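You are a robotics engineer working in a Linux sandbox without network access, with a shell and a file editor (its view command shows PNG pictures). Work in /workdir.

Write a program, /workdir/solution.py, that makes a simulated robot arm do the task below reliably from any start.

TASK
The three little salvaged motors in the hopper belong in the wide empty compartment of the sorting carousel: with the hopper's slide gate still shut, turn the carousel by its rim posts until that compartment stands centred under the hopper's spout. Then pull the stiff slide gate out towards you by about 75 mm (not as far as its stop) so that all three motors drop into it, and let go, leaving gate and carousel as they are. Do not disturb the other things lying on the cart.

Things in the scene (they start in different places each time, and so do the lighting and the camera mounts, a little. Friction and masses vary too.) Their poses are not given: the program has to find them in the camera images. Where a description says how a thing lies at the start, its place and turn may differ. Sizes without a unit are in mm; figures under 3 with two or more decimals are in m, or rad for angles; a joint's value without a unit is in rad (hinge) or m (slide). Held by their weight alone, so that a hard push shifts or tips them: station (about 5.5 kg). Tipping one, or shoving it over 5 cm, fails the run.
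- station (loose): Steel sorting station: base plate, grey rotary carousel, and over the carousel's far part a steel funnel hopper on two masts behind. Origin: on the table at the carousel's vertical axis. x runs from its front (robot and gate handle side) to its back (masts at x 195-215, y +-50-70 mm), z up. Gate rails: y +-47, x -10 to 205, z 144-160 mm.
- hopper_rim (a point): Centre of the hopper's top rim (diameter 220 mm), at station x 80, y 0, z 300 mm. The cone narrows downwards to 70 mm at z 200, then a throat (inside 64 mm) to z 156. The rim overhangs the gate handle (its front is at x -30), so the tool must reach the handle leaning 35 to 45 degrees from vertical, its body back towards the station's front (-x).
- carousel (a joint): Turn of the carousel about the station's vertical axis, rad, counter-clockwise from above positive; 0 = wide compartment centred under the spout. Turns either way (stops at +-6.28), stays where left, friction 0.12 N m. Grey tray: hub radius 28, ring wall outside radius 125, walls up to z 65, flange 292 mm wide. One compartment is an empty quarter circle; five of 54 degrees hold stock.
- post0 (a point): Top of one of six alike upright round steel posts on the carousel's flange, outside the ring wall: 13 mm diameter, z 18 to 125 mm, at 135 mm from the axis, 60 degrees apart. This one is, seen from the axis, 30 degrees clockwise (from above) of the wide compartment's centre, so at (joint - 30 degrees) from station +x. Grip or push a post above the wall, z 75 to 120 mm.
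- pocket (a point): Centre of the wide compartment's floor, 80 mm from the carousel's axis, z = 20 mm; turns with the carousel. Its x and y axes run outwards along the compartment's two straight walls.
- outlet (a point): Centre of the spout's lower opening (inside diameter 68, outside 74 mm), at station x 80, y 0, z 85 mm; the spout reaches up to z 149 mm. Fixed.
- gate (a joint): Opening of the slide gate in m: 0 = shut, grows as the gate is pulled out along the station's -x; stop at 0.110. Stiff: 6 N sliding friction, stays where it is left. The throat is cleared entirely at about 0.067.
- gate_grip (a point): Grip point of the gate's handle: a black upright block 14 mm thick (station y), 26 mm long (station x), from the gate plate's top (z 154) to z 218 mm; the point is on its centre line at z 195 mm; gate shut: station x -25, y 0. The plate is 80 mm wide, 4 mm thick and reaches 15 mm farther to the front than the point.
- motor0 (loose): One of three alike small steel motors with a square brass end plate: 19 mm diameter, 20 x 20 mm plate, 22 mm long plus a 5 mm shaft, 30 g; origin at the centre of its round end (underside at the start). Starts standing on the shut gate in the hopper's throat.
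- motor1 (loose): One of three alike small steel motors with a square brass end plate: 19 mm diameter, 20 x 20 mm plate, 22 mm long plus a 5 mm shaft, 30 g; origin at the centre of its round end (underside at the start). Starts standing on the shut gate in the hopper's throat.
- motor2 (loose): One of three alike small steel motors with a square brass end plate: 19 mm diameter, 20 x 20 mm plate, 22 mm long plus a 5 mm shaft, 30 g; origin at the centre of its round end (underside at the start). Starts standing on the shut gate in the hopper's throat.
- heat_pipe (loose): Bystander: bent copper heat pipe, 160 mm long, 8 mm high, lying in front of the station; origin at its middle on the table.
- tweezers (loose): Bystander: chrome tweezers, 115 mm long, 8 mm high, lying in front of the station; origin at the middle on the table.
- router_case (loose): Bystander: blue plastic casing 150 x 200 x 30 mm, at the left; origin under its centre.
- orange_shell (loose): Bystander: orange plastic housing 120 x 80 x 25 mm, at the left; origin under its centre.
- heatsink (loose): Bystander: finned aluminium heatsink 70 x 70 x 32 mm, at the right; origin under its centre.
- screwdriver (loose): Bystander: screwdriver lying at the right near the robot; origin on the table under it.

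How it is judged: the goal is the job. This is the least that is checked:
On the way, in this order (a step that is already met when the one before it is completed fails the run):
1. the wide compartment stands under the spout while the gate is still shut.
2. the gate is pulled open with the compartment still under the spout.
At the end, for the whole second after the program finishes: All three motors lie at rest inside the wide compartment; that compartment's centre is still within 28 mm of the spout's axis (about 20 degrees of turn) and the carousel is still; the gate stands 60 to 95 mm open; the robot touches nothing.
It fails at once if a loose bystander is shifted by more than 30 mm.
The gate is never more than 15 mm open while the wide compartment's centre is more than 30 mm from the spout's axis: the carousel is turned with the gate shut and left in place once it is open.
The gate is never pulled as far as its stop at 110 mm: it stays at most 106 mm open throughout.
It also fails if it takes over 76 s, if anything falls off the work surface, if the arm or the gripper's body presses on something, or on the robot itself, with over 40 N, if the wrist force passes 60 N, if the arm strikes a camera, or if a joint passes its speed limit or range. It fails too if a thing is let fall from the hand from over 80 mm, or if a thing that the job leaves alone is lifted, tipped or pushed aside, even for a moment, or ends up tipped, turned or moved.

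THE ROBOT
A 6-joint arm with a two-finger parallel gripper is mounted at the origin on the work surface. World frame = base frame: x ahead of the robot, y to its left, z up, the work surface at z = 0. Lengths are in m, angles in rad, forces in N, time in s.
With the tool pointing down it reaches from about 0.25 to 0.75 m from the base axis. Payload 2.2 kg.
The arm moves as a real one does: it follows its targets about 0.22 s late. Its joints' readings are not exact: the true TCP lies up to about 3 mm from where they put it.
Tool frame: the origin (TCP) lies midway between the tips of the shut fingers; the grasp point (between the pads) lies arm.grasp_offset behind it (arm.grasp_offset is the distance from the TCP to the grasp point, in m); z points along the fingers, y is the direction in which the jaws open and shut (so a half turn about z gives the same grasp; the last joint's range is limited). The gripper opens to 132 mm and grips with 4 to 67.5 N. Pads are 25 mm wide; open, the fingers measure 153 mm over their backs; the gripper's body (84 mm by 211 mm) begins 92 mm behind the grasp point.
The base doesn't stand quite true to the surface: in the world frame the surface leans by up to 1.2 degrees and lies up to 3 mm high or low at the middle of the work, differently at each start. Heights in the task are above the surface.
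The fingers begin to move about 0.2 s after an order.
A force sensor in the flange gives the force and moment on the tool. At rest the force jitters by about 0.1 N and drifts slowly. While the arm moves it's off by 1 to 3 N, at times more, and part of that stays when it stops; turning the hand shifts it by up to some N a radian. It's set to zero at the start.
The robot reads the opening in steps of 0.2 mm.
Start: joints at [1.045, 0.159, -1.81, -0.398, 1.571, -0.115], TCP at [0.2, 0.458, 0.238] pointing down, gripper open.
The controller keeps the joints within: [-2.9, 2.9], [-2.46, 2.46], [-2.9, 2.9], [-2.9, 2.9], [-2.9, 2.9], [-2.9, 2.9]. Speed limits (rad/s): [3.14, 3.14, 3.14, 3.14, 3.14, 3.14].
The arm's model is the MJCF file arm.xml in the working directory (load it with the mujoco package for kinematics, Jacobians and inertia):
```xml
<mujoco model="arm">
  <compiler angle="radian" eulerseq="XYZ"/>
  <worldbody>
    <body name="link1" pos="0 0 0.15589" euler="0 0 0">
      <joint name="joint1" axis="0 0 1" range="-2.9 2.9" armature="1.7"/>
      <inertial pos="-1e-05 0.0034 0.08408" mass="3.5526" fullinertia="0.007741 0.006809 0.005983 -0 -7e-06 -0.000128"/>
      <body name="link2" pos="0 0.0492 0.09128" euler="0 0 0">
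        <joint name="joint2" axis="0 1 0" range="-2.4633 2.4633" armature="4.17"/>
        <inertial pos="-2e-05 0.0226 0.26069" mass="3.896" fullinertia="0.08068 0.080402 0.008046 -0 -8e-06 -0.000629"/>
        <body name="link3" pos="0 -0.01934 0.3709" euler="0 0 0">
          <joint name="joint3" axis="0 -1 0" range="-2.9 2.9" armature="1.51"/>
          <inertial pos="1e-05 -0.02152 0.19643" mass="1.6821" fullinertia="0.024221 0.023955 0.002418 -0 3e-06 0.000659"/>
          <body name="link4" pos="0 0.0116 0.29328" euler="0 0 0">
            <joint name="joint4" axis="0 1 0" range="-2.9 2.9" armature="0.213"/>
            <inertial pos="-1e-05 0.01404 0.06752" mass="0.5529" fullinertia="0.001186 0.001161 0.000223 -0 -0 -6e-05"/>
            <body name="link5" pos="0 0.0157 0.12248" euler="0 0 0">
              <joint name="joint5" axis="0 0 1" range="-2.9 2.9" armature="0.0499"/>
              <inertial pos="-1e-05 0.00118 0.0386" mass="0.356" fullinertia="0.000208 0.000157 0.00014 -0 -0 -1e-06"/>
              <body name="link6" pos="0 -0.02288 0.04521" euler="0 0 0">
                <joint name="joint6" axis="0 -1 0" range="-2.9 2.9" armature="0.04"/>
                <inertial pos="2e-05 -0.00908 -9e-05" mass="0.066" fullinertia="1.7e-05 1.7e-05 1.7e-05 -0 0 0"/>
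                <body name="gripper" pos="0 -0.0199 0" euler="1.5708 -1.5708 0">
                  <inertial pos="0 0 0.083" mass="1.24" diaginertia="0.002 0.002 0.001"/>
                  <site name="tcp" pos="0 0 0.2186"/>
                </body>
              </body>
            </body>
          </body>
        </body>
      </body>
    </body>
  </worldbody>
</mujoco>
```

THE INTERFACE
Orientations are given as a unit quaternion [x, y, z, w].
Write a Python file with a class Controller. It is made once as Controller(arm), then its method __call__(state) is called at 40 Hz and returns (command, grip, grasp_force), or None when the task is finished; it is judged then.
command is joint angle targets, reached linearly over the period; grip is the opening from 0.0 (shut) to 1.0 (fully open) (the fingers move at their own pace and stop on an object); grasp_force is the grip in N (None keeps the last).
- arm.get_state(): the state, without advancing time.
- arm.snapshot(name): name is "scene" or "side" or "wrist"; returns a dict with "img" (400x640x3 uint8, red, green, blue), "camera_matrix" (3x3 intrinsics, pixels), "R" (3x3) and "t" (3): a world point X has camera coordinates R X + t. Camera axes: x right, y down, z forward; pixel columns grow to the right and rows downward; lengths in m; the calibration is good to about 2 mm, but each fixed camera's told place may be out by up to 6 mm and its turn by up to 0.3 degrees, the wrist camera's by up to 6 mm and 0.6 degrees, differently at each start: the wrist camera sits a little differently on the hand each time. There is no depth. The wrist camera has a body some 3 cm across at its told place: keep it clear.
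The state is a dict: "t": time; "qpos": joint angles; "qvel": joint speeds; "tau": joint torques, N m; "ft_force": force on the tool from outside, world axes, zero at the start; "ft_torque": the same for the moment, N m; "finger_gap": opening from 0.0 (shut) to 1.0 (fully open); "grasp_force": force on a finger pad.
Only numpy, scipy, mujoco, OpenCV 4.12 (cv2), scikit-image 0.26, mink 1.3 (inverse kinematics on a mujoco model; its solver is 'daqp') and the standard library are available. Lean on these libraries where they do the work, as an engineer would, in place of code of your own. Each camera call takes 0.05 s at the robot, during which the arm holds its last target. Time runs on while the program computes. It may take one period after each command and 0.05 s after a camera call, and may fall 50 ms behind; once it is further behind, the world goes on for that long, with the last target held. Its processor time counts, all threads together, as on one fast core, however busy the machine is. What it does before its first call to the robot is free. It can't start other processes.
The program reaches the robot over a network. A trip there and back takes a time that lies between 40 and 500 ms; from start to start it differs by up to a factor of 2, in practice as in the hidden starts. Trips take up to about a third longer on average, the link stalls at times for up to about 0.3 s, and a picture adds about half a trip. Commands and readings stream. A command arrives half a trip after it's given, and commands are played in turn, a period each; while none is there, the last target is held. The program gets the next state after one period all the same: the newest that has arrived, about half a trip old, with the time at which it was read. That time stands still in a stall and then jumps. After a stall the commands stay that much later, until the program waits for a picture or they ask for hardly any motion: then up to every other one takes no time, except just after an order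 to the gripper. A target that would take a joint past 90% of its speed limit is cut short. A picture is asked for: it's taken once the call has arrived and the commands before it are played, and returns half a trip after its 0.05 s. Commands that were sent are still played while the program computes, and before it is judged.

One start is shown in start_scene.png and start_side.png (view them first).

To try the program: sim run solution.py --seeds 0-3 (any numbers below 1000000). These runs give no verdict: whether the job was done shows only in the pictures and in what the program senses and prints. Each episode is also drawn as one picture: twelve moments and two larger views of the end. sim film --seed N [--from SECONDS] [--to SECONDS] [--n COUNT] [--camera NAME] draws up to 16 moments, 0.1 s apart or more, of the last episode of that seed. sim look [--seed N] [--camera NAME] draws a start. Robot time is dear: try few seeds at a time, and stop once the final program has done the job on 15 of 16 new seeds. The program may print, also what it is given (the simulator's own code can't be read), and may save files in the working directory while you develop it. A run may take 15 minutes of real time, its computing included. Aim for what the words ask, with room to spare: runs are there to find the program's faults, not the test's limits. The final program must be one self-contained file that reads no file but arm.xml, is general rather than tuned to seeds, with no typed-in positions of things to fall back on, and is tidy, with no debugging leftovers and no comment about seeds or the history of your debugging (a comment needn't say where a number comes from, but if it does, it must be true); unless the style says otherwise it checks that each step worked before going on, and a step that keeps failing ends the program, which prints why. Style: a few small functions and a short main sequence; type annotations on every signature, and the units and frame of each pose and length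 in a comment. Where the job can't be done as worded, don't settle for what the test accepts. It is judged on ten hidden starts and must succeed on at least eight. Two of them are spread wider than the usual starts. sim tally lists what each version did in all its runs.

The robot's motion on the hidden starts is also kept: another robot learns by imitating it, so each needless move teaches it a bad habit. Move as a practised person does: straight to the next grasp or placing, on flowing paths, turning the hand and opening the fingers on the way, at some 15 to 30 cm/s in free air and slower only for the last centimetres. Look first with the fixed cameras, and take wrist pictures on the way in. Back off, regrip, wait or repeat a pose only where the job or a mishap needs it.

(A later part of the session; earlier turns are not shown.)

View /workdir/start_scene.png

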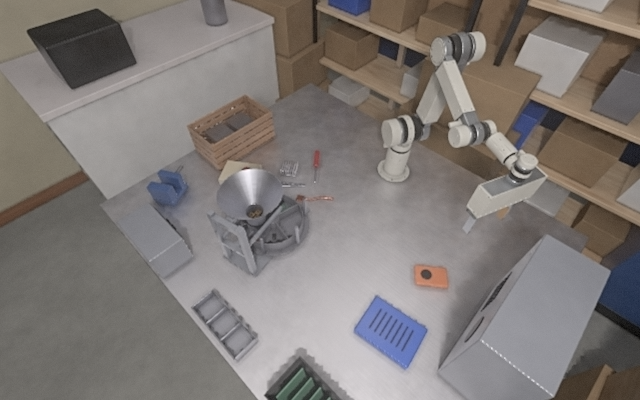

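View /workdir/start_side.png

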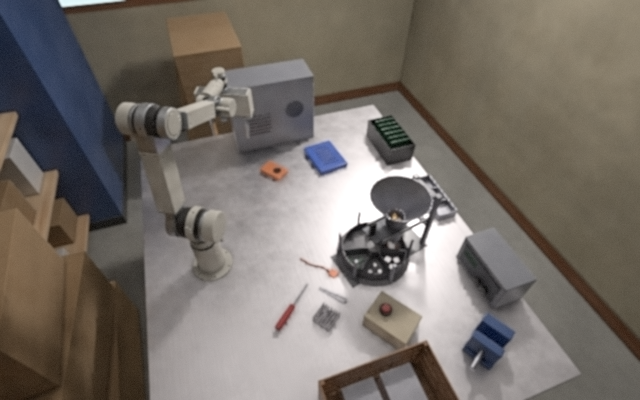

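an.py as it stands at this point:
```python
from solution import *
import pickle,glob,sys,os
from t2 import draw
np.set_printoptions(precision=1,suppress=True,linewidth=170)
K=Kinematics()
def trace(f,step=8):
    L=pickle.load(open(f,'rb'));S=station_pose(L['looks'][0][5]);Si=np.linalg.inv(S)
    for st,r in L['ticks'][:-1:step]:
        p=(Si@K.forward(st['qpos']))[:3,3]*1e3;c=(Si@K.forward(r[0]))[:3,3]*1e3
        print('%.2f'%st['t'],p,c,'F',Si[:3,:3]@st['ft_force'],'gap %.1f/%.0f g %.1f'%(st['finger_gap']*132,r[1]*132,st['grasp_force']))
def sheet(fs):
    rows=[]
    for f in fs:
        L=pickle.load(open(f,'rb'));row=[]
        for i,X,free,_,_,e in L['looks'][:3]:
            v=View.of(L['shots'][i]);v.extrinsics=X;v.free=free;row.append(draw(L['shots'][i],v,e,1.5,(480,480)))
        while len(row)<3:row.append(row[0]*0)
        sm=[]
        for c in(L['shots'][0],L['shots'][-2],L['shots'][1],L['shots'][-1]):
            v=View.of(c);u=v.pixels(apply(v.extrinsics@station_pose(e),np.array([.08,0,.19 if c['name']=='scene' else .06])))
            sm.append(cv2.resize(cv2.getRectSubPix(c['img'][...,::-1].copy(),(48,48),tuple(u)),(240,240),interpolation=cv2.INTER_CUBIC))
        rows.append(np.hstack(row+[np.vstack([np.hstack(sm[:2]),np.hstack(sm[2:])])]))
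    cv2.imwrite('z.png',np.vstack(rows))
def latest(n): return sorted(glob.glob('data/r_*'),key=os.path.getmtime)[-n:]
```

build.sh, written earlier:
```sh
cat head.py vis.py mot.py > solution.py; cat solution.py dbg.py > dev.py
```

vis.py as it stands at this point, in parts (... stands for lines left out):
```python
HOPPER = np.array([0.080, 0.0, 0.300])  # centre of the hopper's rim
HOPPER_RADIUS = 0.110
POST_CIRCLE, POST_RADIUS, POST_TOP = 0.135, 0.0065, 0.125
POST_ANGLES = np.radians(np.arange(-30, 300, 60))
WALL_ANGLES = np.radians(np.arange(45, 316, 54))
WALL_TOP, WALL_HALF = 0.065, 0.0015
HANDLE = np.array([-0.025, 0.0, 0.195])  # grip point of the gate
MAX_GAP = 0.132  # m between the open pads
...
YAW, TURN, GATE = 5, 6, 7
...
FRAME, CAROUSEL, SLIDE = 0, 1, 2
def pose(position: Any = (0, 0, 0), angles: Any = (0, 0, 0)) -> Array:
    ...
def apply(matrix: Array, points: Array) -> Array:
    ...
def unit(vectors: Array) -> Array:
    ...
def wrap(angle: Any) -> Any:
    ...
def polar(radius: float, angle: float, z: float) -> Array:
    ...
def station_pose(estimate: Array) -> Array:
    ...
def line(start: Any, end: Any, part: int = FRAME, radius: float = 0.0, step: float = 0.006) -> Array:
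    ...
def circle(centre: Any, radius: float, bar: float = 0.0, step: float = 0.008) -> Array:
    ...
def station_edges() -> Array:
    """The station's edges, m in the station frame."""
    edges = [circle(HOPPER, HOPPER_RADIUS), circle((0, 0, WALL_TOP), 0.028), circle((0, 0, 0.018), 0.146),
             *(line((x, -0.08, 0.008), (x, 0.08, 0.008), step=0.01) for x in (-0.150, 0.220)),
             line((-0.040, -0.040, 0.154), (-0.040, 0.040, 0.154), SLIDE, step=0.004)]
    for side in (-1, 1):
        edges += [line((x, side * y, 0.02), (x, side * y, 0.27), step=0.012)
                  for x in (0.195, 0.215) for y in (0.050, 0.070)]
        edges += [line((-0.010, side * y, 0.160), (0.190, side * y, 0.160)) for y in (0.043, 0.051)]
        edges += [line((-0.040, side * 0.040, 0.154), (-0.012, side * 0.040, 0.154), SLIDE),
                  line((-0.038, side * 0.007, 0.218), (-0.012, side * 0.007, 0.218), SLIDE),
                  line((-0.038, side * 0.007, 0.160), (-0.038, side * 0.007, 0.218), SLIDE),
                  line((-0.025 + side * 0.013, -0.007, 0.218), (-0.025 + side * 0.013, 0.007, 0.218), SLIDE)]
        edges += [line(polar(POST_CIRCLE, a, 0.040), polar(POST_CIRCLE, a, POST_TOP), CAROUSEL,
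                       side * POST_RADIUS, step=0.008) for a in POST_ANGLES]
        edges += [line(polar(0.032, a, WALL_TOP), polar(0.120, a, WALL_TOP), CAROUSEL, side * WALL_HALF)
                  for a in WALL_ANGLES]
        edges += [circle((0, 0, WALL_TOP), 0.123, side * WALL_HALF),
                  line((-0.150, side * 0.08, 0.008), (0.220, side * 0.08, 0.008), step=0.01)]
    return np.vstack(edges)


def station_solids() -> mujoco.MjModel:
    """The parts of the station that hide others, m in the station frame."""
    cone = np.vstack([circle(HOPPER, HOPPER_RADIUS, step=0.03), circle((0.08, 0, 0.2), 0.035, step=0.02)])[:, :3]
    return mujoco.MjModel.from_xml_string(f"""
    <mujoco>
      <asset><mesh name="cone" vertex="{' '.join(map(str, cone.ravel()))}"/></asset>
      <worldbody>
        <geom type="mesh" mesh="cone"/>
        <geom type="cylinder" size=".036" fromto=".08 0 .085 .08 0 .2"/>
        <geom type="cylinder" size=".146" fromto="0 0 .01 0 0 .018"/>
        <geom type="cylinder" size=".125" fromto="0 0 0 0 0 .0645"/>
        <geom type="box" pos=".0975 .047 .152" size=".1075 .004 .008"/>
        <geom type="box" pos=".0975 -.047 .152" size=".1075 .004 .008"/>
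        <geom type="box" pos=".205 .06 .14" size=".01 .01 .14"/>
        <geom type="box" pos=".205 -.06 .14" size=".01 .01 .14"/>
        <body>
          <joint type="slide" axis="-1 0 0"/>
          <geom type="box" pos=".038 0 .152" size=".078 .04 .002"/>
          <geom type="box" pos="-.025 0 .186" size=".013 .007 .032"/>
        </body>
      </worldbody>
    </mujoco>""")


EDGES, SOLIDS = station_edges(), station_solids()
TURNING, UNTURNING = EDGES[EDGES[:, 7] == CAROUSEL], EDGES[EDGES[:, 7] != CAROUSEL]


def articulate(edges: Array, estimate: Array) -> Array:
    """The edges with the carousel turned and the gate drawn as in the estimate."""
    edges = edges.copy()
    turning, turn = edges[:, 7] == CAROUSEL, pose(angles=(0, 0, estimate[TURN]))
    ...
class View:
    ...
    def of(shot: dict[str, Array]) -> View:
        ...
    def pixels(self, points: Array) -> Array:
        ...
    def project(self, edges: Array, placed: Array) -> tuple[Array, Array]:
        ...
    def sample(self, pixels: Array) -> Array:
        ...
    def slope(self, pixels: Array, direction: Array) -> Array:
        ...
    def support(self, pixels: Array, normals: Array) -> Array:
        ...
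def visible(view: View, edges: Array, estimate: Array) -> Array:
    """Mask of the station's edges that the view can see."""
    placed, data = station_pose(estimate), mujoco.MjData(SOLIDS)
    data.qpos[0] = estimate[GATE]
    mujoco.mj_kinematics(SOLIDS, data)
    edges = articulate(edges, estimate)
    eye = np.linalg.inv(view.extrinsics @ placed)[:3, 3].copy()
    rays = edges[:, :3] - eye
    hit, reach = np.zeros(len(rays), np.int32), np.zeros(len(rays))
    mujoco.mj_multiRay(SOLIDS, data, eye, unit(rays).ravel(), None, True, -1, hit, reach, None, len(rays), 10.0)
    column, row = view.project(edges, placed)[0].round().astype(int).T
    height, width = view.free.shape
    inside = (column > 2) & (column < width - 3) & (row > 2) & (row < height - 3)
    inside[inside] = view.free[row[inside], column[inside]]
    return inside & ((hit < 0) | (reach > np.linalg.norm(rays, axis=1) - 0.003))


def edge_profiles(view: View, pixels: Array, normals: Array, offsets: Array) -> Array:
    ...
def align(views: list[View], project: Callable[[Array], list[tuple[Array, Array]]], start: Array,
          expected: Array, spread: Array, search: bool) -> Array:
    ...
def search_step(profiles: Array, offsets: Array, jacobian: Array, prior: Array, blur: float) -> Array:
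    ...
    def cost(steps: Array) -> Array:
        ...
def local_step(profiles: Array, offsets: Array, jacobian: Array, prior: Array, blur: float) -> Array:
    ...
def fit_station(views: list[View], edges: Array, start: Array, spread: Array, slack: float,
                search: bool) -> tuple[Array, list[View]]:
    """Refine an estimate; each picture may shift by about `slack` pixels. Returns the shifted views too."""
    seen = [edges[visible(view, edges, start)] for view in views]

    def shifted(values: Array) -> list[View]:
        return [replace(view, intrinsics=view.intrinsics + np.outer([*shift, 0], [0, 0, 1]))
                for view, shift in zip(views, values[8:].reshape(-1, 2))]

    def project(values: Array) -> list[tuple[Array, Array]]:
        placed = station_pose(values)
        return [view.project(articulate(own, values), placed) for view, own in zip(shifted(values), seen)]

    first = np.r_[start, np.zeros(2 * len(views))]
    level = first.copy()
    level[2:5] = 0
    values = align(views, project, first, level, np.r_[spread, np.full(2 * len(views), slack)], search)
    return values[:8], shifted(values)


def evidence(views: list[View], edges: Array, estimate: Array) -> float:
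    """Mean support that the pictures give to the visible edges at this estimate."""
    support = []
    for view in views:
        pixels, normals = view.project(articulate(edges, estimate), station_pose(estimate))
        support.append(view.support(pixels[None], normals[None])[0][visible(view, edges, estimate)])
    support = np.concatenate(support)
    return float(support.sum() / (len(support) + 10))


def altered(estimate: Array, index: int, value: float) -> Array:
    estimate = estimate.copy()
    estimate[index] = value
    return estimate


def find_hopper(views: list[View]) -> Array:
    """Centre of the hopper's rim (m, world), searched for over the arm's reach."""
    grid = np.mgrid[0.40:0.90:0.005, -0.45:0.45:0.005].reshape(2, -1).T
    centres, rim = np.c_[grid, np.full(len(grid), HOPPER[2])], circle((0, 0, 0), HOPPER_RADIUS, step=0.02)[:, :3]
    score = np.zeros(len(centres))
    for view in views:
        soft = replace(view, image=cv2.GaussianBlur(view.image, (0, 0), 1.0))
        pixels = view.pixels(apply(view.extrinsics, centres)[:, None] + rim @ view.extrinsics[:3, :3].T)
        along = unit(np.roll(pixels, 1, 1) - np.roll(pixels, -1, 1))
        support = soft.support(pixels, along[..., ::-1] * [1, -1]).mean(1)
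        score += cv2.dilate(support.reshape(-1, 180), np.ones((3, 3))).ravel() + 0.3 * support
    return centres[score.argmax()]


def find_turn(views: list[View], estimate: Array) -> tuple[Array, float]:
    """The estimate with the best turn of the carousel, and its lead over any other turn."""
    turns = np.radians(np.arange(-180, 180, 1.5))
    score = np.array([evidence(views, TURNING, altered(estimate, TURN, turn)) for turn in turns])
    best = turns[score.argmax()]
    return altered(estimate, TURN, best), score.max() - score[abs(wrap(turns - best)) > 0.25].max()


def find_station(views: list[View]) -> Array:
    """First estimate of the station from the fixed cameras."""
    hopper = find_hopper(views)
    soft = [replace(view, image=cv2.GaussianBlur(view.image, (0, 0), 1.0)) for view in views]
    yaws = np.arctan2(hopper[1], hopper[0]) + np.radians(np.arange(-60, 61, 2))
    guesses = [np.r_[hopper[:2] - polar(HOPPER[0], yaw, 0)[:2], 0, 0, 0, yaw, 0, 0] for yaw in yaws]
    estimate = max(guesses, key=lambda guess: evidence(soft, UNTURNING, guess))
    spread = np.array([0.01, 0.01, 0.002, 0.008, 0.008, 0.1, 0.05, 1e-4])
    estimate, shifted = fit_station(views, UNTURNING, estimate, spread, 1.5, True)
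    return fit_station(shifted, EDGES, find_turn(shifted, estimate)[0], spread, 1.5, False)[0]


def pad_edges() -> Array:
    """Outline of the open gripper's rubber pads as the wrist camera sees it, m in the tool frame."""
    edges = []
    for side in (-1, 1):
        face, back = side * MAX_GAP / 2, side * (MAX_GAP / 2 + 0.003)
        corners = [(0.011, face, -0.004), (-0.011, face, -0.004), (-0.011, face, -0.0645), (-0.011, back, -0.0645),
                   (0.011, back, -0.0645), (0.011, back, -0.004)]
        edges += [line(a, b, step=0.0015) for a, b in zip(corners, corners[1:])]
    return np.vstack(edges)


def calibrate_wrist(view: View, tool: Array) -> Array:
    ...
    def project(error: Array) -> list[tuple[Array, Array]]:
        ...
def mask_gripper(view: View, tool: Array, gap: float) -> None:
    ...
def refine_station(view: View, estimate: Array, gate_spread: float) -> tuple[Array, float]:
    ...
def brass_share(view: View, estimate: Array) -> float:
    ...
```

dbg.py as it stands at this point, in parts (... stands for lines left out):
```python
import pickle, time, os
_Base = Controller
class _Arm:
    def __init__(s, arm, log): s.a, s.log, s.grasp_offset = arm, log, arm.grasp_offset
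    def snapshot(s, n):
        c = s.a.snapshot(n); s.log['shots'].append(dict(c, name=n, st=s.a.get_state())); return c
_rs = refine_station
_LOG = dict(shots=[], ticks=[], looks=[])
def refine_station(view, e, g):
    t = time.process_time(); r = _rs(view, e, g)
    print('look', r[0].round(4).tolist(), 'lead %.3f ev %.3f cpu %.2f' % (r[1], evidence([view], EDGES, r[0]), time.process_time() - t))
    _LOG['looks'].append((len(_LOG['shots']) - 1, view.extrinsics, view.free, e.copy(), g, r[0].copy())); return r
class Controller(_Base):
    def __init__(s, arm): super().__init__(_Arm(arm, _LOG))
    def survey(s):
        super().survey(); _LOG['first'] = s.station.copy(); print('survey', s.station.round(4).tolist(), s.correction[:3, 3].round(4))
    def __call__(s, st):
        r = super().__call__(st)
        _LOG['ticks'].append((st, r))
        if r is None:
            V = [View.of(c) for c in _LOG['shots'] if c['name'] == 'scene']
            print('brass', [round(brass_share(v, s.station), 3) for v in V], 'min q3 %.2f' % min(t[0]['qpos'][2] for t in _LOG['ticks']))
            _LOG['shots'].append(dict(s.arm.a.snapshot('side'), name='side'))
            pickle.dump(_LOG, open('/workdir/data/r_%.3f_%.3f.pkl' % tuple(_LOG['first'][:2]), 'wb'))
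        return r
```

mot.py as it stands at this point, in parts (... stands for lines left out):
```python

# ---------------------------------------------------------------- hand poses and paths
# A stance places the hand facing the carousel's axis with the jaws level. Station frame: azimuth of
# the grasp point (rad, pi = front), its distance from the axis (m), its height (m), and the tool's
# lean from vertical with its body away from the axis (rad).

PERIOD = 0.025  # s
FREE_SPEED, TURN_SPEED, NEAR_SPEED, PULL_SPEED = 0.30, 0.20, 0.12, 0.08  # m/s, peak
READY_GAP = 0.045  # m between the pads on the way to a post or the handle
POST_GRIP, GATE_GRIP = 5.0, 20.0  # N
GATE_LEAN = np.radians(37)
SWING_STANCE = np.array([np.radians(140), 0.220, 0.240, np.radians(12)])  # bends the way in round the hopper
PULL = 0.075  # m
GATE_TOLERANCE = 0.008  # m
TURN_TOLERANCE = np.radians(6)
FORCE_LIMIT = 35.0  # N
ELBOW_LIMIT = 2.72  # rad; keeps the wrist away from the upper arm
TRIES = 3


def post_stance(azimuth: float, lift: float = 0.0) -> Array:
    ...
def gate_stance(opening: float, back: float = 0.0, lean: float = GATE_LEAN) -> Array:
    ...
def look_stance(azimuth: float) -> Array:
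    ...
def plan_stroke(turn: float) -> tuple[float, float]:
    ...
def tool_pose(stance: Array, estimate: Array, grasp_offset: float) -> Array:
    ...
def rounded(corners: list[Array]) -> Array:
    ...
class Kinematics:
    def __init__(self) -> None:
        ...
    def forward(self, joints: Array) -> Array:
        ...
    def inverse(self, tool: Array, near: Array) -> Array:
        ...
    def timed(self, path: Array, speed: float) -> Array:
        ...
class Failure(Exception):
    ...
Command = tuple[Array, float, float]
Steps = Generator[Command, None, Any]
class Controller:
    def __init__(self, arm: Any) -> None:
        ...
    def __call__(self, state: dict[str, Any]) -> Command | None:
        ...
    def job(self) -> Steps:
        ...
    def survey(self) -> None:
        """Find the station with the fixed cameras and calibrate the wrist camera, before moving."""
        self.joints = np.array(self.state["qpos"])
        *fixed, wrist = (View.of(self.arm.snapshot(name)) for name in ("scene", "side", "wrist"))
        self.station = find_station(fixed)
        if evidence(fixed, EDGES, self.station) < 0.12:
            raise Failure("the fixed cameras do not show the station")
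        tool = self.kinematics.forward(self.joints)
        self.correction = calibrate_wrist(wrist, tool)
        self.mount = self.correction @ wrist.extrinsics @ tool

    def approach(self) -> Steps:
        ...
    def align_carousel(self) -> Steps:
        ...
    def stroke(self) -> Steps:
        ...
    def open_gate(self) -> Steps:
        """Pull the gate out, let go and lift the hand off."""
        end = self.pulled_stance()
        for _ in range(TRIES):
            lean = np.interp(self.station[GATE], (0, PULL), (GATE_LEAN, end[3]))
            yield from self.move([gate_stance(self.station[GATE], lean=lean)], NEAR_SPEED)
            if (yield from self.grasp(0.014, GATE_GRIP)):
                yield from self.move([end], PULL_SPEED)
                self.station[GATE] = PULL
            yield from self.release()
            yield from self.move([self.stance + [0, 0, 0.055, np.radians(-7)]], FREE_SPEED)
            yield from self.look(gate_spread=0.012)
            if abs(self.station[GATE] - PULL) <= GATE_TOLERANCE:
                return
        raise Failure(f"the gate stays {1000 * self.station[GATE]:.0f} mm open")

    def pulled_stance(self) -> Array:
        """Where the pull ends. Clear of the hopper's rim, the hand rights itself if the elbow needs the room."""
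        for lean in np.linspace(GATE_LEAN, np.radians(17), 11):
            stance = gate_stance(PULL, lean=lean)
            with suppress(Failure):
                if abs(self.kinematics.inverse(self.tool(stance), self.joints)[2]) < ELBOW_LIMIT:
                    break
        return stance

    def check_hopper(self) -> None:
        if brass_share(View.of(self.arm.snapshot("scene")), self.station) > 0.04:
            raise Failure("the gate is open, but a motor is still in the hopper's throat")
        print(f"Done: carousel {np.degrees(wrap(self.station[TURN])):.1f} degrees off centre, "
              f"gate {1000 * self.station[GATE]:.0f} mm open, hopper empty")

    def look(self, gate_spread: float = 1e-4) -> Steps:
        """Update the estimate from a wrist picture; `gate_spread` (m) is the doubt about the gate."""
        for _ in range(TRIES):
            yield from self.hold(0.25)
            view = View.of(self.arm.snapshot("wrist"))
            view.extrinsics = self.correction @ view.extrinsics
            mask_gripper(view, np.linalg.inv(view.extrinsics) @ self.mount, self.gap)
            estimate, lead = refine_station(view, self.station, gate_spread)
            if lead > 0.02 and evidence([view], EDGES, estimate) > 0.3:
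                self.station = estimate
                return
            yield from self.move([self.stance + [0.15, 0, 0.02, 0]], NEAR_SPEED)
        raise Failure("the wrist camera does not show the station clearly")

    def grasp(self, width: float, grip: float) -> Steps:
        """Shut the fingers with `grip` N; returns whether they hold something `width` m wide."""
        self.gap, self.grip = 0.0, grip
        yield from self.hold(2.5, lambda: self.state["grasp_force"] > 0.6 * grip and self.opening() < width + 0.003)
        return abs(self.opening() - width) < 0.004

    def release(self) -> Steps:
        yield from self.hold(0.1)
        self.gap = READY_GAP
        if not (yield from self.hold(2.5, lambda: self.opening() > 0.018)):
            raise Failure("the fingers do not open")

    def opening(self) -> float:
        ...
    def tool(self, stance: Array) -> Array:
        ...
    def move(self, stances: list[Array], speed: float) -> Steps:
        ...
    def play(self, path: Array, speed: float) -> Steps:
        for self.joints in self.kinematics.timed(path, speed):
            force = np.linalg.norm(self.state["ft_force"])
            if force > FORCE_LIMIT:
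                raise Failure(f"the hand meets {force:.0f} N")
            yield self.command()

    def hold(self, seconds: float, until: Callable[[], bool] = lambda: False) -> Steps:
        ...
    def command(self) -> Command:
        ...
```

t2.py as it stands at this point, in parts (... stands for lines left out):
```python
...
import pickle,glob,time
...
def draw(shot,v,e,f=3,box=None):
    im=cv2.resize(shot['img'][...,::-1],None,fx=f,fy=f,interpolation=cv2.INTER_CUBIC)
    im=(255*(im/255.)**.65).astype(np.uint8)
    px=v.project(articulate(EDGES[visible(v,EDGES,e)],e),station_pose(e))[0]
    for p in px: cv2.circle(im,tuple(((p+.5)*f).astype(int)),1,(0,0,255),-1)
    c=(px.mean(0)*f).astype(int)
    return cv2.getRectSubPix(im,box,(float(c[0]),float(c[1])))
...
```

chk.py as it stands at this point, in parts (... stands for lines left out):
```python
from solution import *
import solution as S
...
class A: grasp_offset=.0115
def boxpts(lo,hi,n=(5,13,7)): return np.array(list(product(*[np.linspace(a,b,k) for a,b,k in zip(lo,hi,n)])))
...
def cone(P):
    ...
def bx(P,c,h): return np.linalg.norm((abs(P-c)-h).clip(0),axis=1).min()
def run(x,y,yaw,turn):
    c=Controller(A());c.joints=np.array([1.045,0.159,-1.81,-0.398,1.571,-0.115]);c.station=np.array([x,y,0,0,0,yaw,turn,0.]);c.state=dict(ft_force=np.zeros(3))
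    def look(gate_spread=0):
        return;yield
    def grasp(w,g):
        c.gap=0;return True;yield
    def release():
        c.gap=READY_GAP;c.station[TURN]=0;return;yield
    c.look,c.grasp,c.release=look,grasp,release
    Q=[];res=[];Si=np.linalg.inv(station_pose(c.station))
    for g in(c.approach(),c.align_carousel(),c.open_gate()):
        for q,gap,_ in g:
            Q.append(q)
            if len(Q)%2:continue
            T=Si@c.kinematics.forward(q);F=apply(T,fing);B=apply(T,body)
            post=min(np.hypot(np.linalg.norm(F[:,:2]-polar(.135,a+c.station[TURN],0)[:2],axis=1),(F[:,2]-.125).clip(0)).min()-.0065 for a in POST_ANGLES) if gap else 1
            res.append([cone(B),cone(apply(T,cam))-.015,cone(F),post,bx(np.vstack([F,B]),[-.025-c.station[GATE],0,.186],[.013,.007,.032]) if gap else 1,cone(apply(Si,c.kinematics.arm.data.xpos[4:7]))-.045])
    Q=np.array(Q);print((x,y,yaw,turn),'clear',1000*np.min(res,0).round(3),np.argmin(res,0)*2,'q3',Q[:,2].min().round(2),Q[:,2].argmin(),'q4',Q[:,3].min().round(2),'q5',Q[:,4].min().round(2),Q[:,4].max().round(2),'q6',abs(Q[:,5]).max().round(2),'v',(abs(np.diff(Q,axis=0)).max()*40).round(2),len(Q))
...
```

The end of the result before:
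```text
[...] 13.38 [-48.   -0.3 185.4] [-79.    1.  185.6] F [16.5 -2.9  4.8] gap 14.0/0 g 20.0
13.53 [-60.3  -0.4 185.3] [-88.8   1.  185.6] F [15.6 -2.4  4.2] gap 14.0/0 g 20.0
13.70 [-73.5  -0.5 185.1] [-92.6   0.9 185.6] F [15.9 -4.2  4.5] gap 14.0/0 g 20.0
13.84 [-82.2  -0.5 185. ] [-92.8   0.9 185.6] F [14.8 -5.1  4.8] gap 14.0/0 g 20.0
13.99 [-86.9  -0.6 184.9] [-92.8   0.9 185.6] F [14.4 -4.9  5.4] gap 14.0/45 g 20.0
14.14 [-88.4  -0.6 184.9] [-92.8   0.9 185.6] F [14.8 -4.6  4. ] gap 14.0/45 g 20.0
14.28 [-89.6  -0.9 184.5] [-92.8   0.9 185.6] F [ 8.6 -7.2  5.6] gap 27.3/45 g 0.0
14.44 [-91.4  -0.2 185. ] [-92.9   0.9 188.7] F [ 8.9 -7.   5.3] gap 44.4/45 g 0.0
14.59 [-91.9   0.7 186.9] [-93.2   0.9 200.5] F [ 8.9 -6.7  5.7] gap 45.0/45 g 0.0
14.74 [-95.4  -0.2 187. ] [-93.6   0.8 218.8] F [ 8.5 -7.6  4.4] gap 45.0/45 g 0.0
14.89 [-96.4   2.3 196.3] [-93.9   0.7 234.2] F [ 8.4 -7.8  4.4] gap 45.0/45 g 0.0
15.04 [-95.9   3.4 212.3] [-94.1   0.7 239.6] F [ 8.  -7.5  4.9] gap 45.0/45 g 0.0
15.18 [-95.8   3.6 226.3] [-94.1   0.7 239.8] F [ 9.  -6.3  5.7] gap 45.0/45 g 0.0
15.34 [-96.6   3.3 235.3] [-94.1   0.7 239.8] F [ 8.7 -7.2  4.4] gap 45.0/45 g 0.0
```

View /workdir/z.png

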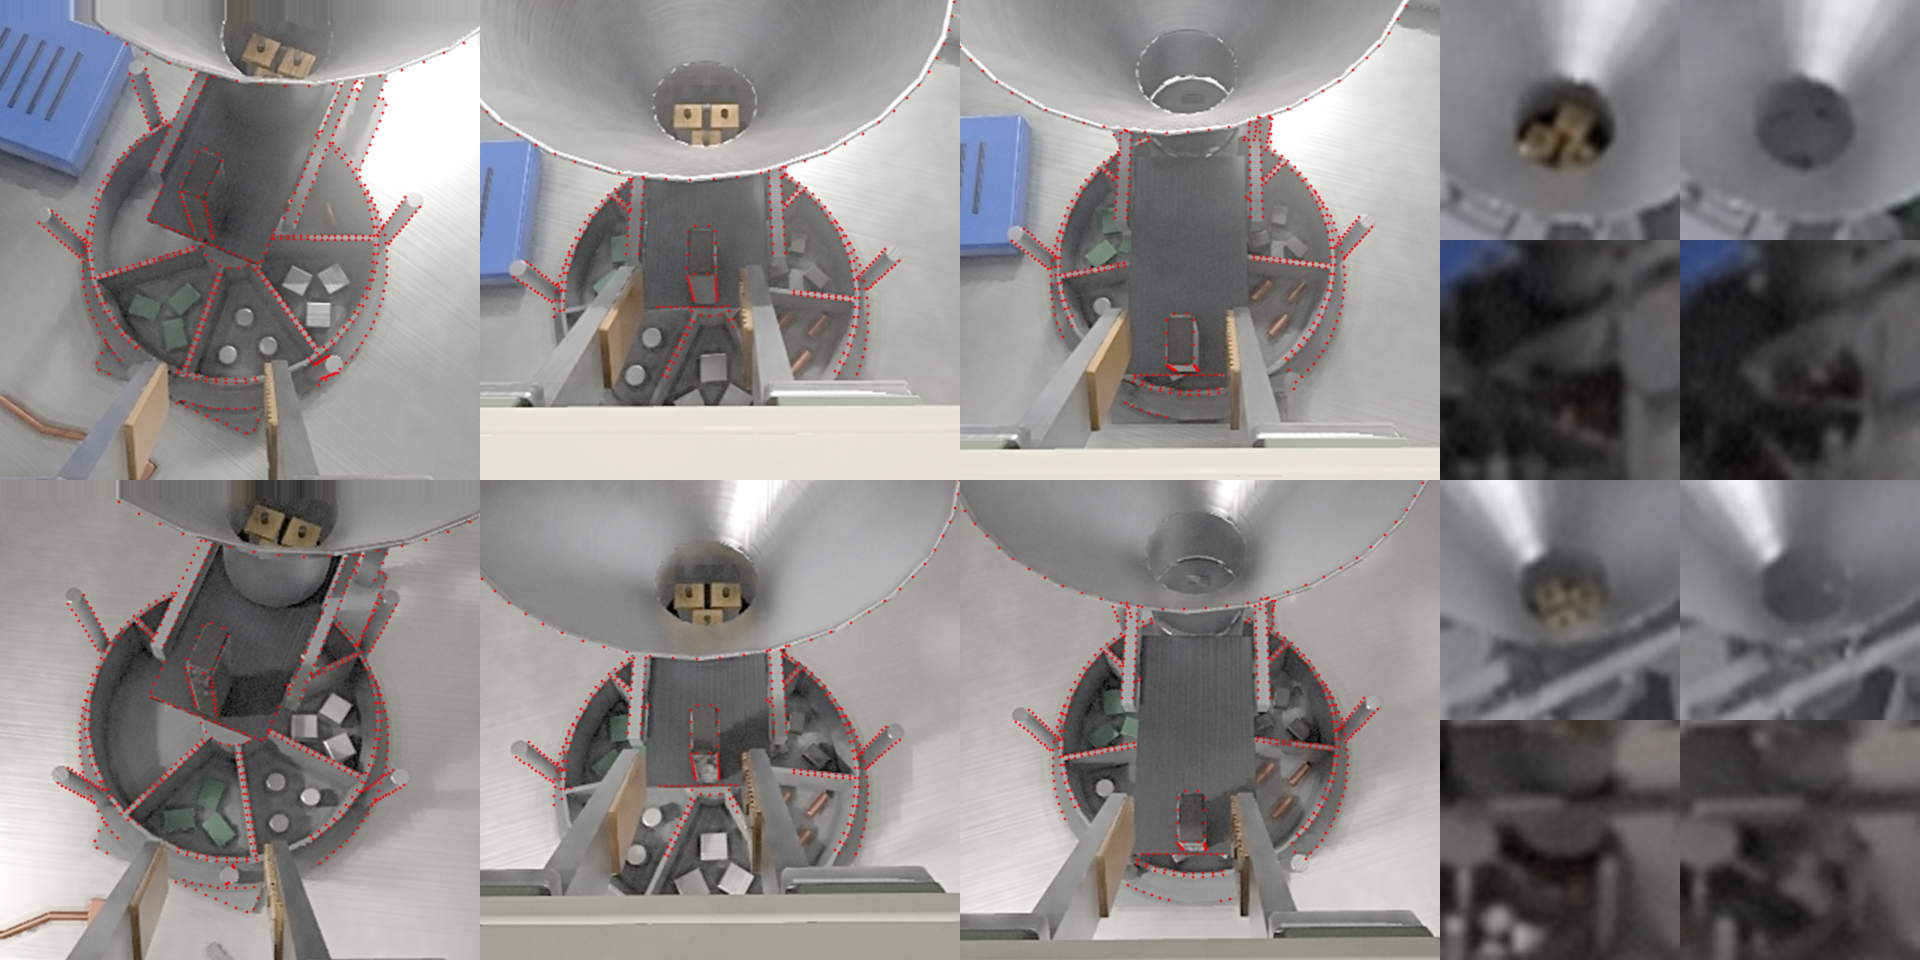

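```bash
cd /workdir; python - <<'E'
s=open('vis.py').read()
def rep(a,b):
    global s
    assert a in s,a
    s=s.replace(a,b)
def between(a,b,new):
    global s
    i=s.index(a);j=s.index(b,i) if b else len(s);s=s[:i]+new+s[j:]
rep("TURNING, UNTURNING = EDGES[EDGES[:, 7] == CAROUSEL], EDGES[EDGES[:, 7] != CAROUSEL]","STILL, TURNING, SLIDING = (EDGES[EDGES[:, 7] == part] for part in (FRAME, CAROUSEL, SLIDE))")
rep('''"""Mask of the station's edges that the view can see."""''','''"""Mask of the articulated edges that the view can see."""''')
rep("    edges = articulate(edges, estimate)\n    eye","    eye")
rep("edges[visible(view, edges, start)]","edges[visible(view, articulate(edges, start), start)]")
between("def evidence(","def find_hopper(",'''def evidence(views: list[View], models: Array, estimate: Array) -> Array:
    """Mean support that the pictures give to the visible edges of each articulated edge model."""
    edges, total, count = models.reshape(-1, 8), 0, 10
    for view in views:
        pixels, normals = (a.reshape(len(models), -1, 2) for a in view.project(edges, station_pose(estimate)))
        seen = visible(view, edges, estimate).reshape(len(models), -1)
        total, count = total + (view.support(pixels, normals) * seen).sum(1), count + seen.sum(1)
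    return total / count


def quality(views: list[View], estimate: Array, edges: Array = EDGES) -> float:
    """How well the pictures bear out an estimate, from 0 to 1."""
    return float(evidence(views, articulate(edges, estimate)[None], estimate)[0])


def scan(views: list[View], edges: Array, estimate: Array, joint: int, values: Array) -> tuple[Array, Array]:
    """The estimate with the best of these values (rad or m) for a joint, and the evidence for each."""
    trials = np.tile(estimate, (len(values), 1))
    trials[:, joint] = values
    score = evidence(views, np.array([articulate(edges, trial) for trial in trials]), estimate)
    return trials[score.argmax()], score


''')
between("def find_hopper(","def pad_edges(",'''def find_hopper(views: list[View]) -> Array:
    """Centre of the hopper's rim (m, world), searched for over the arm's reach."""
    x, y = np.mgrid[0.40:0.90:0.006, -0.45:0.45:0.006]
    centres = np.c_[x.ravel(), y.ravel(), np.full(x.size, HOPPER[2])]
    rim, score = circle((0, 0, 0), HOPPER_RADIUS, step=0.024)[:, :3], np.zeros(x.shape)
    for view in views:
        pixels = view.pixels(apply(view.extrinsics, centres)[:, None] + rim @ view.extrinsics[:3, :3].T)
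        along = unit(np.roll(pixels, 1, 1) - np.roll(pixels, -1, 1))
        support = view.support(pixels, along[..., ::-1] * [1, -1]).mean(1).reshape(x.shape)
        score += grey_dilation(support, size=3) + 0.3 * support  # the cameras may disagree by a cell or two
    return centres[score.argmax()]


def find_turn(views: list[View], estimate: Array) -> tuple[Array, float]:
    """The estimate with the best turn of the carousel, and its lead over any other turn."""
    turns = np.radians(np.arange(-180, 180, 1.0))
    estimate, score = scan(views, TURNING[::2], estimate, TURN, turns)
    return estimate, score.max() - score[abs(wrap(turns - estimate[TURN])) > 0.25].max()


def find_station(views: list[View]) -> Array:
    """First estimate of the station, with its gate shut, from the fixed cameras."""
    soft = [replace(view, image=cv2.GaussianBlur(view.image, (0, 0), 1.0)) for view in views]
    hopper, edges = find_hopper(soft), np.vstack([STILL, SLIDING])
    yaws = np.arctan2(hopper[1], hopper[0]) + np.radians(np.arange(-60, 61, 2))
    guesses = [np.r_[hopper[:2] - polar(HOPPER[0], yaw, 0)[:2], 0, 0, 0, yaw, 0, 0] for yaw in yaws]
    estimate = max(guesses, key=lambda guess: quality(soft, guess, edges))
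    spread = np.array([0.007, 0.007, 0.002, 0.008, 0.008, 0.06, 0.05, 1e-4])
    estimate, shifted = fit_station(views, edges, estimate, spread, 1.5, True)
    return fit_station(shifted, EDGES, find_turn(shifted, estimate)[0], spread, 1.5, False)[0]


''')
between("def refine_station(",None,'''def refine_station(view: View, estimate: Array, gate_shut: bool) -> tuple[Array, float]:
    """Estimate of the station from a wrist view, and the lead of its turn over any other."""
    spread = np.array([0.007, 0.007, 0.005, 0.012, 0.012, 0.03, 0.04, 1e-4 if gate_shut else 0.003])
    estimate = fit_station([view], np.vstack([STILL, SLIDING]) if gate_shut else STILL, estimate, spread, 0.1, True)[0]
    if not gate_shut:
        estimate = scan([view], SLIDING, estimate, GATE, np.arange(0, 0.110, 0.0005))[0]
    estimate, lead = find_turn([view], estimate)
    return fit_station([view], EDGES, estimate, spread, 0.1, False)[0], lead


def brass_share(view: View, estimate: Array) -> float:
    """Share of the hopper's throat, seen from above, that is yellower than the steel cone around it."""
    def yellowness(radius: float, z: float) -> Array:
        outline = view.project(circle((HOPPER[0], 0, z), radius), station_pose(estimate))[0]
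        inside = cv2.fillConvexPoly(np.zeros(view.free.shape, np.uint8), outline.round().astype(np.int32), 1)
        return view.image[inside > 0] @ [0.5, 0.5, -1]

    return float(np.mean(yellowness(0.032, 0.200) > np.median(yellowness(HOPPER_RADIUS, HOPPER[2])) + 0.15))
''')
open('vis.py','w').write(s)
s=open('mot.py').read()
rep("evidence(fixed, EDGES, self.station)","quality(fixed, self.station)")
rep("evidence([view], EDGES, estimate)","quality([view], estimate)")
rep("gate_spread: float = 1e-4","gate_shut: bool = True");rep("; `gate_spread` (m) is the doubt about the gate.",".");rep("self.station, gate_spread","self.station, gate_shut")
between("            if (yield from self.grasp(0.014","            if abs(self.station[GATE]",'''            away = gate_stance(self.station[GATE], back=0.05, lean=lean)
            if (yield from self.grasp(HANDLE_WIDTH, GATE_GRIP)):
                yield from self.move([end], PULL_SPEED)
                self.station[GATE], away = PULL, end + [0, 0, 0.055, np.radians(-7)]
            yield from self.release()
            yield from self.move([away], TURN_SPEED)
            yield from self.look(gate_shut=False)
''')
rep("gate_stance(PULL, lean=lean)","gate_stance(PULL + PULL_GIVE, lean=lean)")
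rep("GATE_TOLERANCE =","PULL_GIVE = 0.002  # m that the arm yields to the gate's friction\nGATE_TOLERANCE =")
rep('''        self.gap, self.grip = 0.0, grip''','''        yield from self.hold(SETTLE)
        self.gap, self.grip = 0.0, grip''')
rep("self.hold(0.1)","self.hold(SETTLE)");rep("self.hold(0.25)","self.hold(SETTLE)")
rep("FREE_SPEED, TURN_SPEED,","SETTLE = 0.2  # s for the lagging arm to arrive\nFREE_SPEED, TURN_SPEED,")
rep('''        for self.joints in self.kinematics.timed(path, speed):
            force = np.linalg.norm(self.state["ft_force"])''','''        """Follow a joint path at up to `speed` m/s, watching the change in the wrist force."""
        before = np.array(self.state["ft_force"])
        for self.joints in self.kinematics.timed(path, speed):
            force = np.linalg.norm(self.state["ft_force"] - before)''')
open('mot.py','w').write(s)
s=open('vis.py').read();rep("MAX_GAP =","HANDLE_WIDTH = 0.014\nMAX_GAP =");open('vis.py','w').write(s)
s=open('dbg.py').read();rep("evidence([view], EDGES, r[0])","quality([view], r[0])")
rep("print('survey', ","print('survey q %.2f' % quality([View.of(c) for c in _LOG['shots'][:2]], s.station), ")
rep("    def __call__(s, st):","""    def job(s):
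        yield from super().job()
        print('T', s.state['t'])
        yield from s.move([np.array([np.pi, .17, .25, .3]), np.array([4.2, .2, .2, .5]), np.array([5.0, .2, .10, .9])], .3)
        yield from s.hold(.4)
        _LOG['peek'] = s.arm.a.snapshot('wrist')
    def __call__(s, st):""")
open('dbg.py','w').write(s)
s=open('t2.py').read();rep("visible(v,EDGES,e)","visible(v,articulate(EDGES,e),e)");open('t2.py','w').write(s)
s=open('chk.py').read();rep("gate_spread=0","gate_shut=0");open('chk.py','w').write(s)
E
sh build.sh; cat > re.py <<'E'
from an import *
import time
np.set_printoptions(precision=4)
for f in latest(99):
    L=pickle.load(open(f,'rb'));t=time.process_time();vs=[View.of(c) for c in L['shots'][:2]];e=find_station(vs);print(f,e,'q %.2f cpu %.2f'%(quality(vs,e),time.process_time()-t))
    for i,X,free,e0,g,e1 in L['looks']:
        v=View.of(L['shots'][i]);v.extrinsics=X;v.free=free;t=time.process_time()
        e,l=refine_station(v,e0,e0[GATE]<.01);print('   ',e,'lead %.2f q %.2f cpu %.2f d %.4f'%(l,quality([v],e),time.process_time()-t,abs(e-e1).max()))
    print('    brass',[round(brass_share(View.of(c),e),3) for c in L['shots'] if c['name']=='scene'])
E
mv re.py replay.py; OMP_NUM_THREADS=1 python replay.py; python - <<'E'
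from an import *
for f in glob.glob('data/p1*'):
    d=pickle.load(open(f,'rb'));vs=[View.of(c) for c in d[:2]];e=find_station(vs);print(e.round(3).tolist(),brass_share(vs[0],e))
class A: grasp_offset=.0115
e=np.array([.55,0,0,0,0,0,0,0.]);q=np.array([0,0,-2,-.5,1.57,0])
for s in rounded([np.array([np.pi,.1,.25,.5]),np.array([np.pi, .17, .25, .3]), np.array([4.2, .2, .2, .5]), np.array([5.0, .2, .10, .9])]):
    q=K.inverse(tool_pose(s,e,.0115),q);T=K.forward(q)
print(q.round(2).tolist(),K.arm.data.xpos[4:].round(2).tolist(),apply(T,np.array([[-.042,0,-.1],[0,0,0]])).round(2).tolist())
E
```

```text
data/r_0.551_0.175.pkl [ 0.5528  0.1757 -0.0008 -0.0047  0.015   0.2642  1.487  -0.    ] q 0.29 cpu 0.71
    [ 0.5498  0.176  -0.0021 -0.0088  0.0261  0.2565  1.487   0.    ] lead 0.20 q 0.58 cpu 0.18 d 0.0011
    [ 0.5483  0.1781 -0.0017 -0.0019  0.0297  0.2582  0.0315  0.0001] lead 0.25 q 0.66 cpu 0.17 d 0.0003
    [ 0.5488  0.1772 -0.0024 -0.0053  0.0292  0.2549  0.0335  0.0829] lead 0.14 q 0.63 cpu 0.18 d 0.0103
    brass [0.467, 0.0]
data/r_0.532_0.026.pkl [ 0.5304  0.0255 -0.0002  0.0136  0.0017 -0.2991  1.962  -0.    ] q 0.43 cpu 0.67
    [ 0.5303  0.0242  0.0024  0.0183  0.0097 -0.2977  1.9578  0.    ] lead 0.19 q 0.57 cpu 0.16 d 0.0003
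    [ 0.5313  0.026   0.0022  0.0225  0.0075 -0.2954  0.0406  0.0001] lead 0.21 q 0.61 cpu 0.15 d 0.0001
    [ 0.5308  0.0252  0.0025  0.0212  0.0114 -0.2898  0.0353  0.0714] lead 0.18 q 0.62 cpu 0.16 d 0.0010
    brass [0.252, 0.0]
[0.53, 0.025, -0.0, 0.014, 0.002, -0.299, 1.962, -0.0] 0.26859504132231404
[0.569, -0.069, -0.0, 0.005, -0.008, 0.056, 1.755, -0.0] 0.3661417322834646
[0.553, 0.176, -0.001, -0.005, 0.015, 0.264, 1.487, -0.0] 0.44047619047619047
[0.567, -0.039, -0.001, 0.015, 0.002, -0.241, 1.568, -0.0] 0.4090909090909091
[-0.6, 1.22, -0.37, 0.76, 2.09, -2.67] [[0.55, -0.33, 0.37], [0.64, -0.36, 0.29], [0.66, -0.36, 0.24], [0.65, -0.35, 0.23]] [[0.63, -0.28, 0.12], [0.6, -0.18, 0.09]]
```

```bash
cd /workdir; python - <<'E'
s=open('vis.py').read()
def rep(a,b):
    global s
    assert a in s,a
    s=s.replace(a,b)
rep("             line((-0.040, -0.040, 0.154), (-0.040, 0.040, 0.154), SLIDE, step=0.004)]",
"""             *(line((x, -0.04, 0.154), (x, 0.04, 0.154), SLIDE, step=0.003) for x in (-0.040, 0.115)),
             *(line((x, -0.006, z), (x, 0.006, z), SLIDE, step=0.0015)
               for x, z in ((-0.038, 0.218), (-0.012, 0.218)))]""")
rep(""", SLIDE),
                  line((-0.025 + side * 0.013, -0.007, 0.218), (-0.025 + side * 0.013, 0.007, 0.218), SLIDE)]""",", SLIDE)]")
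rep("for x, z in ((-0.038, 0.218), (-0.012, 0.218)))]","for x in (-0.038, -0.012))]");rep("(x, -0.006, z), (x, 0.006, z), SLIDE, step=0.0015)\n              ","(x, -0.006, 0.218), (x, 0.006, 0.218), SLIDE, step=0.0015)")
rep('pos=".038 0 .152" size=".078','pos=".0375 0 .152" size=".0775')
open('vis.py','w').write(s)
s=open('dbg.py').read();rep("np.array([4.2, .2, .2, .5]), np.array([5.0, .2, .10, .9])","np.array([2.1, .2, .2, .5]), np.array([1.2, .17, .16, .75])");open('dbg.py','w').write(s)
E
sh build.sh; cat > g.py <<'E'
from an import *
for f in latest(99):
    L=pickle.load(open(f,'rb'))
    i,X,free,e0,g,e=L['looks'][2];v=View.of(L['shots'][i]);v.extrinsics=X;v.free=free
    G=np.arange(0,.11,.001);s=np.array([quality([v],np.r_[e[:7],g],SLIDING) for g in G]);s2=scan([v],SLIDING,np.r_[e[:7],.075],GATE,G)[1]
    print((s[55:95]*100).astype(int),s[:55].max());print((s2[55:95]*100).astype(int),s2[:55].max())
    print([(x,round(quality([v],e,line((x/1e3,-.04,.154),(x/1e3,.04,.154),SLIDE,step=.003)),2)) for x in range(110,122)])
E
python g.py
```

```text
[ 6  3  3  6  4  1  4  5  3  5 -1  6  1  9  6 14 27 33 26  4 10 11  3  4  8  8 11 16 21 10 12  5 10  8  1  4  1  1 -5  2] 0.17331819785268684
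[10  8 10  8  8  2  5  7  6  5  0  3  0  9  2 11 23 30 22  3 10 11  3  4  8  8 11 16 21 10 12  5 10  8  2  5  0  0 -3  1] 0.24713602373676916
[(110, -0.06), (111, -0.08), (112, -0.12), (113, -0.16), (114, -0.11), (115, 0.11), (116, 0.28), (117, 0.13), (118, -0.09), (119, -0.06), (120, 0.0), (121, -0.09)]
[ 1  4  0  4  7  4  8 11 11 15 15  7  8  9 17 34 32 37 15  1  6  1 -1  1  3 -3 -2  0  0 -2  2  4  5  8  7  4 11 -1  0 -3] 0.19743253039075181
[-1  0  0  3  4  0  2  4  8  7 12  6  8  8 17 35 29 33 11  1  6  1 -1  1  3 -3 -2  0  0 -2  2  4  5  8  7  4 11 -1  1 -2] 0.23920174250527035
[(110, -0.09), (111, -0.12), (112, -0.07), (113, -0.05), (114, 0.04), (115, 0.07), (116, 0.29), (117, 0.39), (118, 0.09), (119, -0.03), (120, -0.08), (121, -0.05)]
```

```bash
cd /workdir; python - <<'E'
s=open('vis.py').read()
def rep(a,b):
    global s
    assert a in s,a
    s=s.replace(a,b)
def between(a,b,new):
    global s
    i=s.index(a);j=s.index(b,i) if b else len(s);s=s[:i]+new+s[j:]
rep("(-0.040, 0.115)","(-0.040, 0.116)");rep('pos=".0375 0 .152" size=".0775','pos=".038 0 .152" size=".078')
between("def scan(","def find_hopper",'''def variants(estimate: Array, joint: int, values: Array) -> Array:
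    """Copies of the estimate with each of these values (rad or m) for a joint."""
    copies = np.tile(estimate, (len(values), 1))
    copies[:, joint] = values
    return copies


''')
between("    turns = np.radians(np.arange(-180","def find_station",'''    trials = variants(estimate, TURN, np.radians(np.arange(-180, 180)))
    score = evidence(views, np.array([articulate(TURNING[::2], trial) for trial in trials]), estimate)
    best = trials[score.argmax()]
    return best, score.max() - score[abs(wrap(trials[:, TURN] - best[TURN])) > 0.25].max()


def find_gate(view: View, estimate: Array) -> Array:
    """The estimate with the best opening of the gate, favouring one near the expected opening."""
    return max(variants(estimate, GATE, np.arange(0, 0.110, 0.001)),
               key=lambda trial: quality([view], trial, SLIDING) + 0.1 * (abs(trial[GATE] - estimate[GATE]) < 0.006))


''')
rep("scan([view], SLIDING, estimate, GATE, np.arange(0, 0.110, 0.0005))[0]","find_gate(view, estimate)")
open('vis.py','w').write(s)
E
sh build.sh; python replay.py; sim run dev.py --seeds 2-7
```

```text
data/r_0.551_0.175.pkl [ 0.553   0.1764 -0.0008 -0.0045  0.0156  0.2641  1.4881 -0.    ] q 0.28 cpu 1.38
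    [ 0.5504  0.1765 -0.0026 -0.0042  0.0162  0.2546  1.4886  0.    ] lead 0.20 q 0.56 cpu 0.18 d 0.0088
    [ 0.5483  0.178  -0.0018 -0.002   0.0287  0.2582  0.0318  0.0001] lead 0.24 q 0.65 cpu 0.16 d 0.0010
    [ 0.5488  0.1772 -0.0023 -0.0051  0.0287  0.2551  0.0331  0.0726] lead 0.14 q 0.61 cpu 0.26 d 0.0009
    brass [0.467, 0.0]
data/r_0.532_0.026.pkl [ 0.5304  0.0255 -0.0002  0.0133  0.0013 -0.2979  1.9617  0.    ] q 0.42 cpu 1.37
    [ 0.5303  0.0242  0.0023  0.0182  0.0088 -0.2974  1.9574  0.    ] lead 0.19 q 0.56 cpu 0.17 d 0.0011
    [ 0.5312  0.026   0.002   0.0224  0.0077 -0.2934  0.0389  0.0001] lead 0.21 q 0.60 cpu 0.16 d 0.0021
    [ 0.531   0.0253  0.0026  0.0217  0.0071 -0.2925  0.0386  0.0709] lead 0.17 q 0.61 cpu 0.26 d 0.0053
    brass [0.253, 0.0]
seed 2: ran (17.17 s, 1.38 s of it while the program computed)
  peaks (forces smoothed over 0.04 s; joint_speed as a share of its limit): {'wrist_N': 10.43, 'joint_speed': 0.52}
  printed:
    survey q 0.33 [0.5671, -0.0385, -0.0015, 0.0158, 0.0009, -0.2398, 1.5677, -0.0] [0.0008 0.0018 0.003 ]
    look [0.5662, -0.0462, -0.0025, 0.0134, -0.001, -0.2539, 1.5627, 0.0] lead 0.232 ev 0.530 cpu 0.19
    look [0.5663, -0.0436, -0.0022, 0.0195, 0.0017, -0.2544, 0.0368, 0.0001] lead 0.183 ev 0.580 cpu 0.16
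    look [0.565, -0.0456, -0.0023, 0.0184, 0.0034, -0.2549, 0.0398, 0.0731] lead 0.188 ev 0.529 cpu 0.25
    Done: carousel 2.3 degrees off centre, gate 73 mm open, hopper empty
    T 15.0
    Stopped: the hand cannot reach [0.66  0.083 0.151]
    brass [0.301, 0.0] min q3 -2.61
seed 3: ran (20.44 s, 1.35 s of it while the program computed)
  peaks (forces smoothed over 0.04 s; joint_speed as a share of its limit): {'wrist_N': 10.69, 'joint_speed': 0.51}
  printed:
    survey q 0.35 [0.5683, -0.0691, -0.0003, 0.0052, -0.0074, 0.0552, 1.7562, 0.0] [ 0.0006 -0.0017 -0.0006]
    look [0.5657, -0.0709, -0.0019, 0.0069, -0.0076, 0.0404, 1.7613, 0.0001] lead 0.209 ev 0.597 cpu 0.18
    look [0.5652, -0.0686, -0.0012, 0.0125, -0.0095, 0.0417, 0.0232, 0.0002] lead 0.118 ev 0.606 cpu 0.16
    look [0.5647, -0.0689, -0.0019, 0.0072, -0.0021, 0.0407, 0.0213, 0.0745] lead 0.126 ev 0.561 cpu 0.24
    Done: carousel 1.2 degrees off centre, gate 75 mm open, hopper empty
    T 15.1833
    brass [0.373, 0.0] min q3 -2.63
seed 4: ran (17.17 s, 1.27 s of it while the program computed)
  peaks (forces smoothed over 0.04 s; joint_speed as a share of its limit): {'wrist_N': 10.73, 'joint_speed': 0.51}
  printed:
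    survey q 0.39 [0.6239, -0.0324, -0.0006, 0.0027, 0.0148, -0.2566, 1.6867, -0.0] [ 0.0002 -0.0041  0.0055]
    look [0.6213, -0.0363, -0.0001, -0.003, 0.0234, -0.2633, 1.679, 0.0] lead 0.181 ev 0.622 cpu 0.16
    look [0.6219, -0.0338, 0.0004, 0.0043, 0.0203, -0.2602, 0.0395, 0.0001] lead 0.107 ev 0.621 cpu 0.15
    look [0.6209, -0.0353, 0.0, 0.0049, 0.0241, -0.2549, 0.0391, 0.074] lead 0.066 ev 0.588 cpu 0.24
    Done: carousel 2.2 degrees off centre, gate 74 mm open, hopper empty
    T 15.075
    Stopped: the hand cannot reach [0.697 0.116 0.158]
    brass [0.277, 0.0] min q3 -2.39
seed 5: ran (15.96 s, 1.22 s of it while the program computed)
  peaks (forces smoothed over 0.04 s; joint_speed as a share of its limit): {'wrist_N': 11.38, 'joint_speed': 0.51}
  printed:
    survey q 0.34 [0.5313, 0.18, -0.0016, 0.0179, -0.003, -0.1263, 1.2133, -0.0] [ 0.0014 -0.0059  0.0036]
    look [0.5277, 0.1739, 0.0018, 0.0198, 0.004, -0.1503, 1.2107, 0.0] lead 0.207 ev 0.562 cpu 0.18
    look [0.5268, 0.1776, 0.0028, 0.0275, 0.0056, -0.147, 0.0278, 0.0001] lead 0.109 ev 0.618 cpu 0.16
    look [0.5271, 0.1758, 0.0022, 0.0239, 0.0086, -0.1437, 0.0243, 0.0733] lead 0.186 ev 0.630 cpu 0.23
    Done: carousel 1.4 degrees off centre, gate 73 mm open, hopper empty
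    T 13.8583
    Stopped: the hand cannot reach [0.583 0.331 0.165]
    brass [0.485, 0.0] min q3 -2.54
seed 6: ran (19.45 s, 1.34 s of it while the program computed)
  peaks (forces smoothed over 0.04 s; joint_speed as a share of its limit): {'wrist_N': 11.25, 'joint_speed': 0.51}
  printed:
    survey q 0.40 [0.5508, -0.0938, -0.0005, 0.0045, 0.0091, -0.0741, 1.1609, 0.0] [ 0.0021  0.0007 -0.0011]
    look [0.54, -0.0996, 0.0014, 0.0024, 0.027, -0.0927, 1.1621, 0.0001] lead 0.106 ev 0.572 cpu 0.19
    look [0.5396, -0.0975, 0.0012, 0.0093, 0.0243, -0.0773, 0.0001, 0.0002] lead 0.163 ev 0.571 cpu 0.16
    look [0.5398, -0.0978, 0.0012, 0.0099, 0.0255, -0.0826, 0.0014, 0.0745] lead 0.162 ev 0.594 cpu 0.26
    Done: carousel 0.1 degrees off centre, gate 75 mm open, hopper empty
    T 14.325
    brass [0.229, 0.0] min q3 -2.66
seed 7: ran (15.87 s, 1.23 s of it while the program computed)
  peaks (forces smoothed over 0.04 s; joint_speed as a share of its limit): {'wrist_N': 11.19, 'joint_speed': 0.5}
  printed:
    survey q 0.39 [0.5274, 0.105, -0.0008, 0.0137, -0.0089, -0.1752, 0.82, -0.0] [-0.0009 -0.0014  0.0012]
    look [0.5318, 0.1014, 0.0023, 0.0118, -0.0052, -0.1728, 0.803, 0.0] lead 0.088 ev 0.606 cpu 0.18
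    look [0.5305, 0.1034, 0.0035, 0.016, 0.0028, -0.1675, 0.0162, 0.0001] lead 0.208 ev 0.634 cpu 0.16
    look [0.5303, 0.1019, 0.0029, 0.0144, 0.004, -0.1653, 0.017, 0.0733] lead 0.151 ev 0.609 cpu 0.24
    Done: carousel 1.0 degrees off centre, gate 73 mm open, hopper empty
    T 13.65
    Stopped: the hand cannot reach [0.614 0.239 0.156]
    brass [0.446, 0.0] min q3 -2.64
seed 2 drawn, picture: /workdir/pics/film_13_2.png
seed 3 drawn, picture: /workdir/pics/film_13_3.png
seed 4 drawn, picture: /workdir/pics/film_13_4.png
seed 5 drawn, picture: /workdir/pics/film_13_5.png
seed 6 drawn, picture: /workdir/pics/film_13_6.png
seed 7 drawn, picture: /workdir/pics/film_13_7.png
6 run
```

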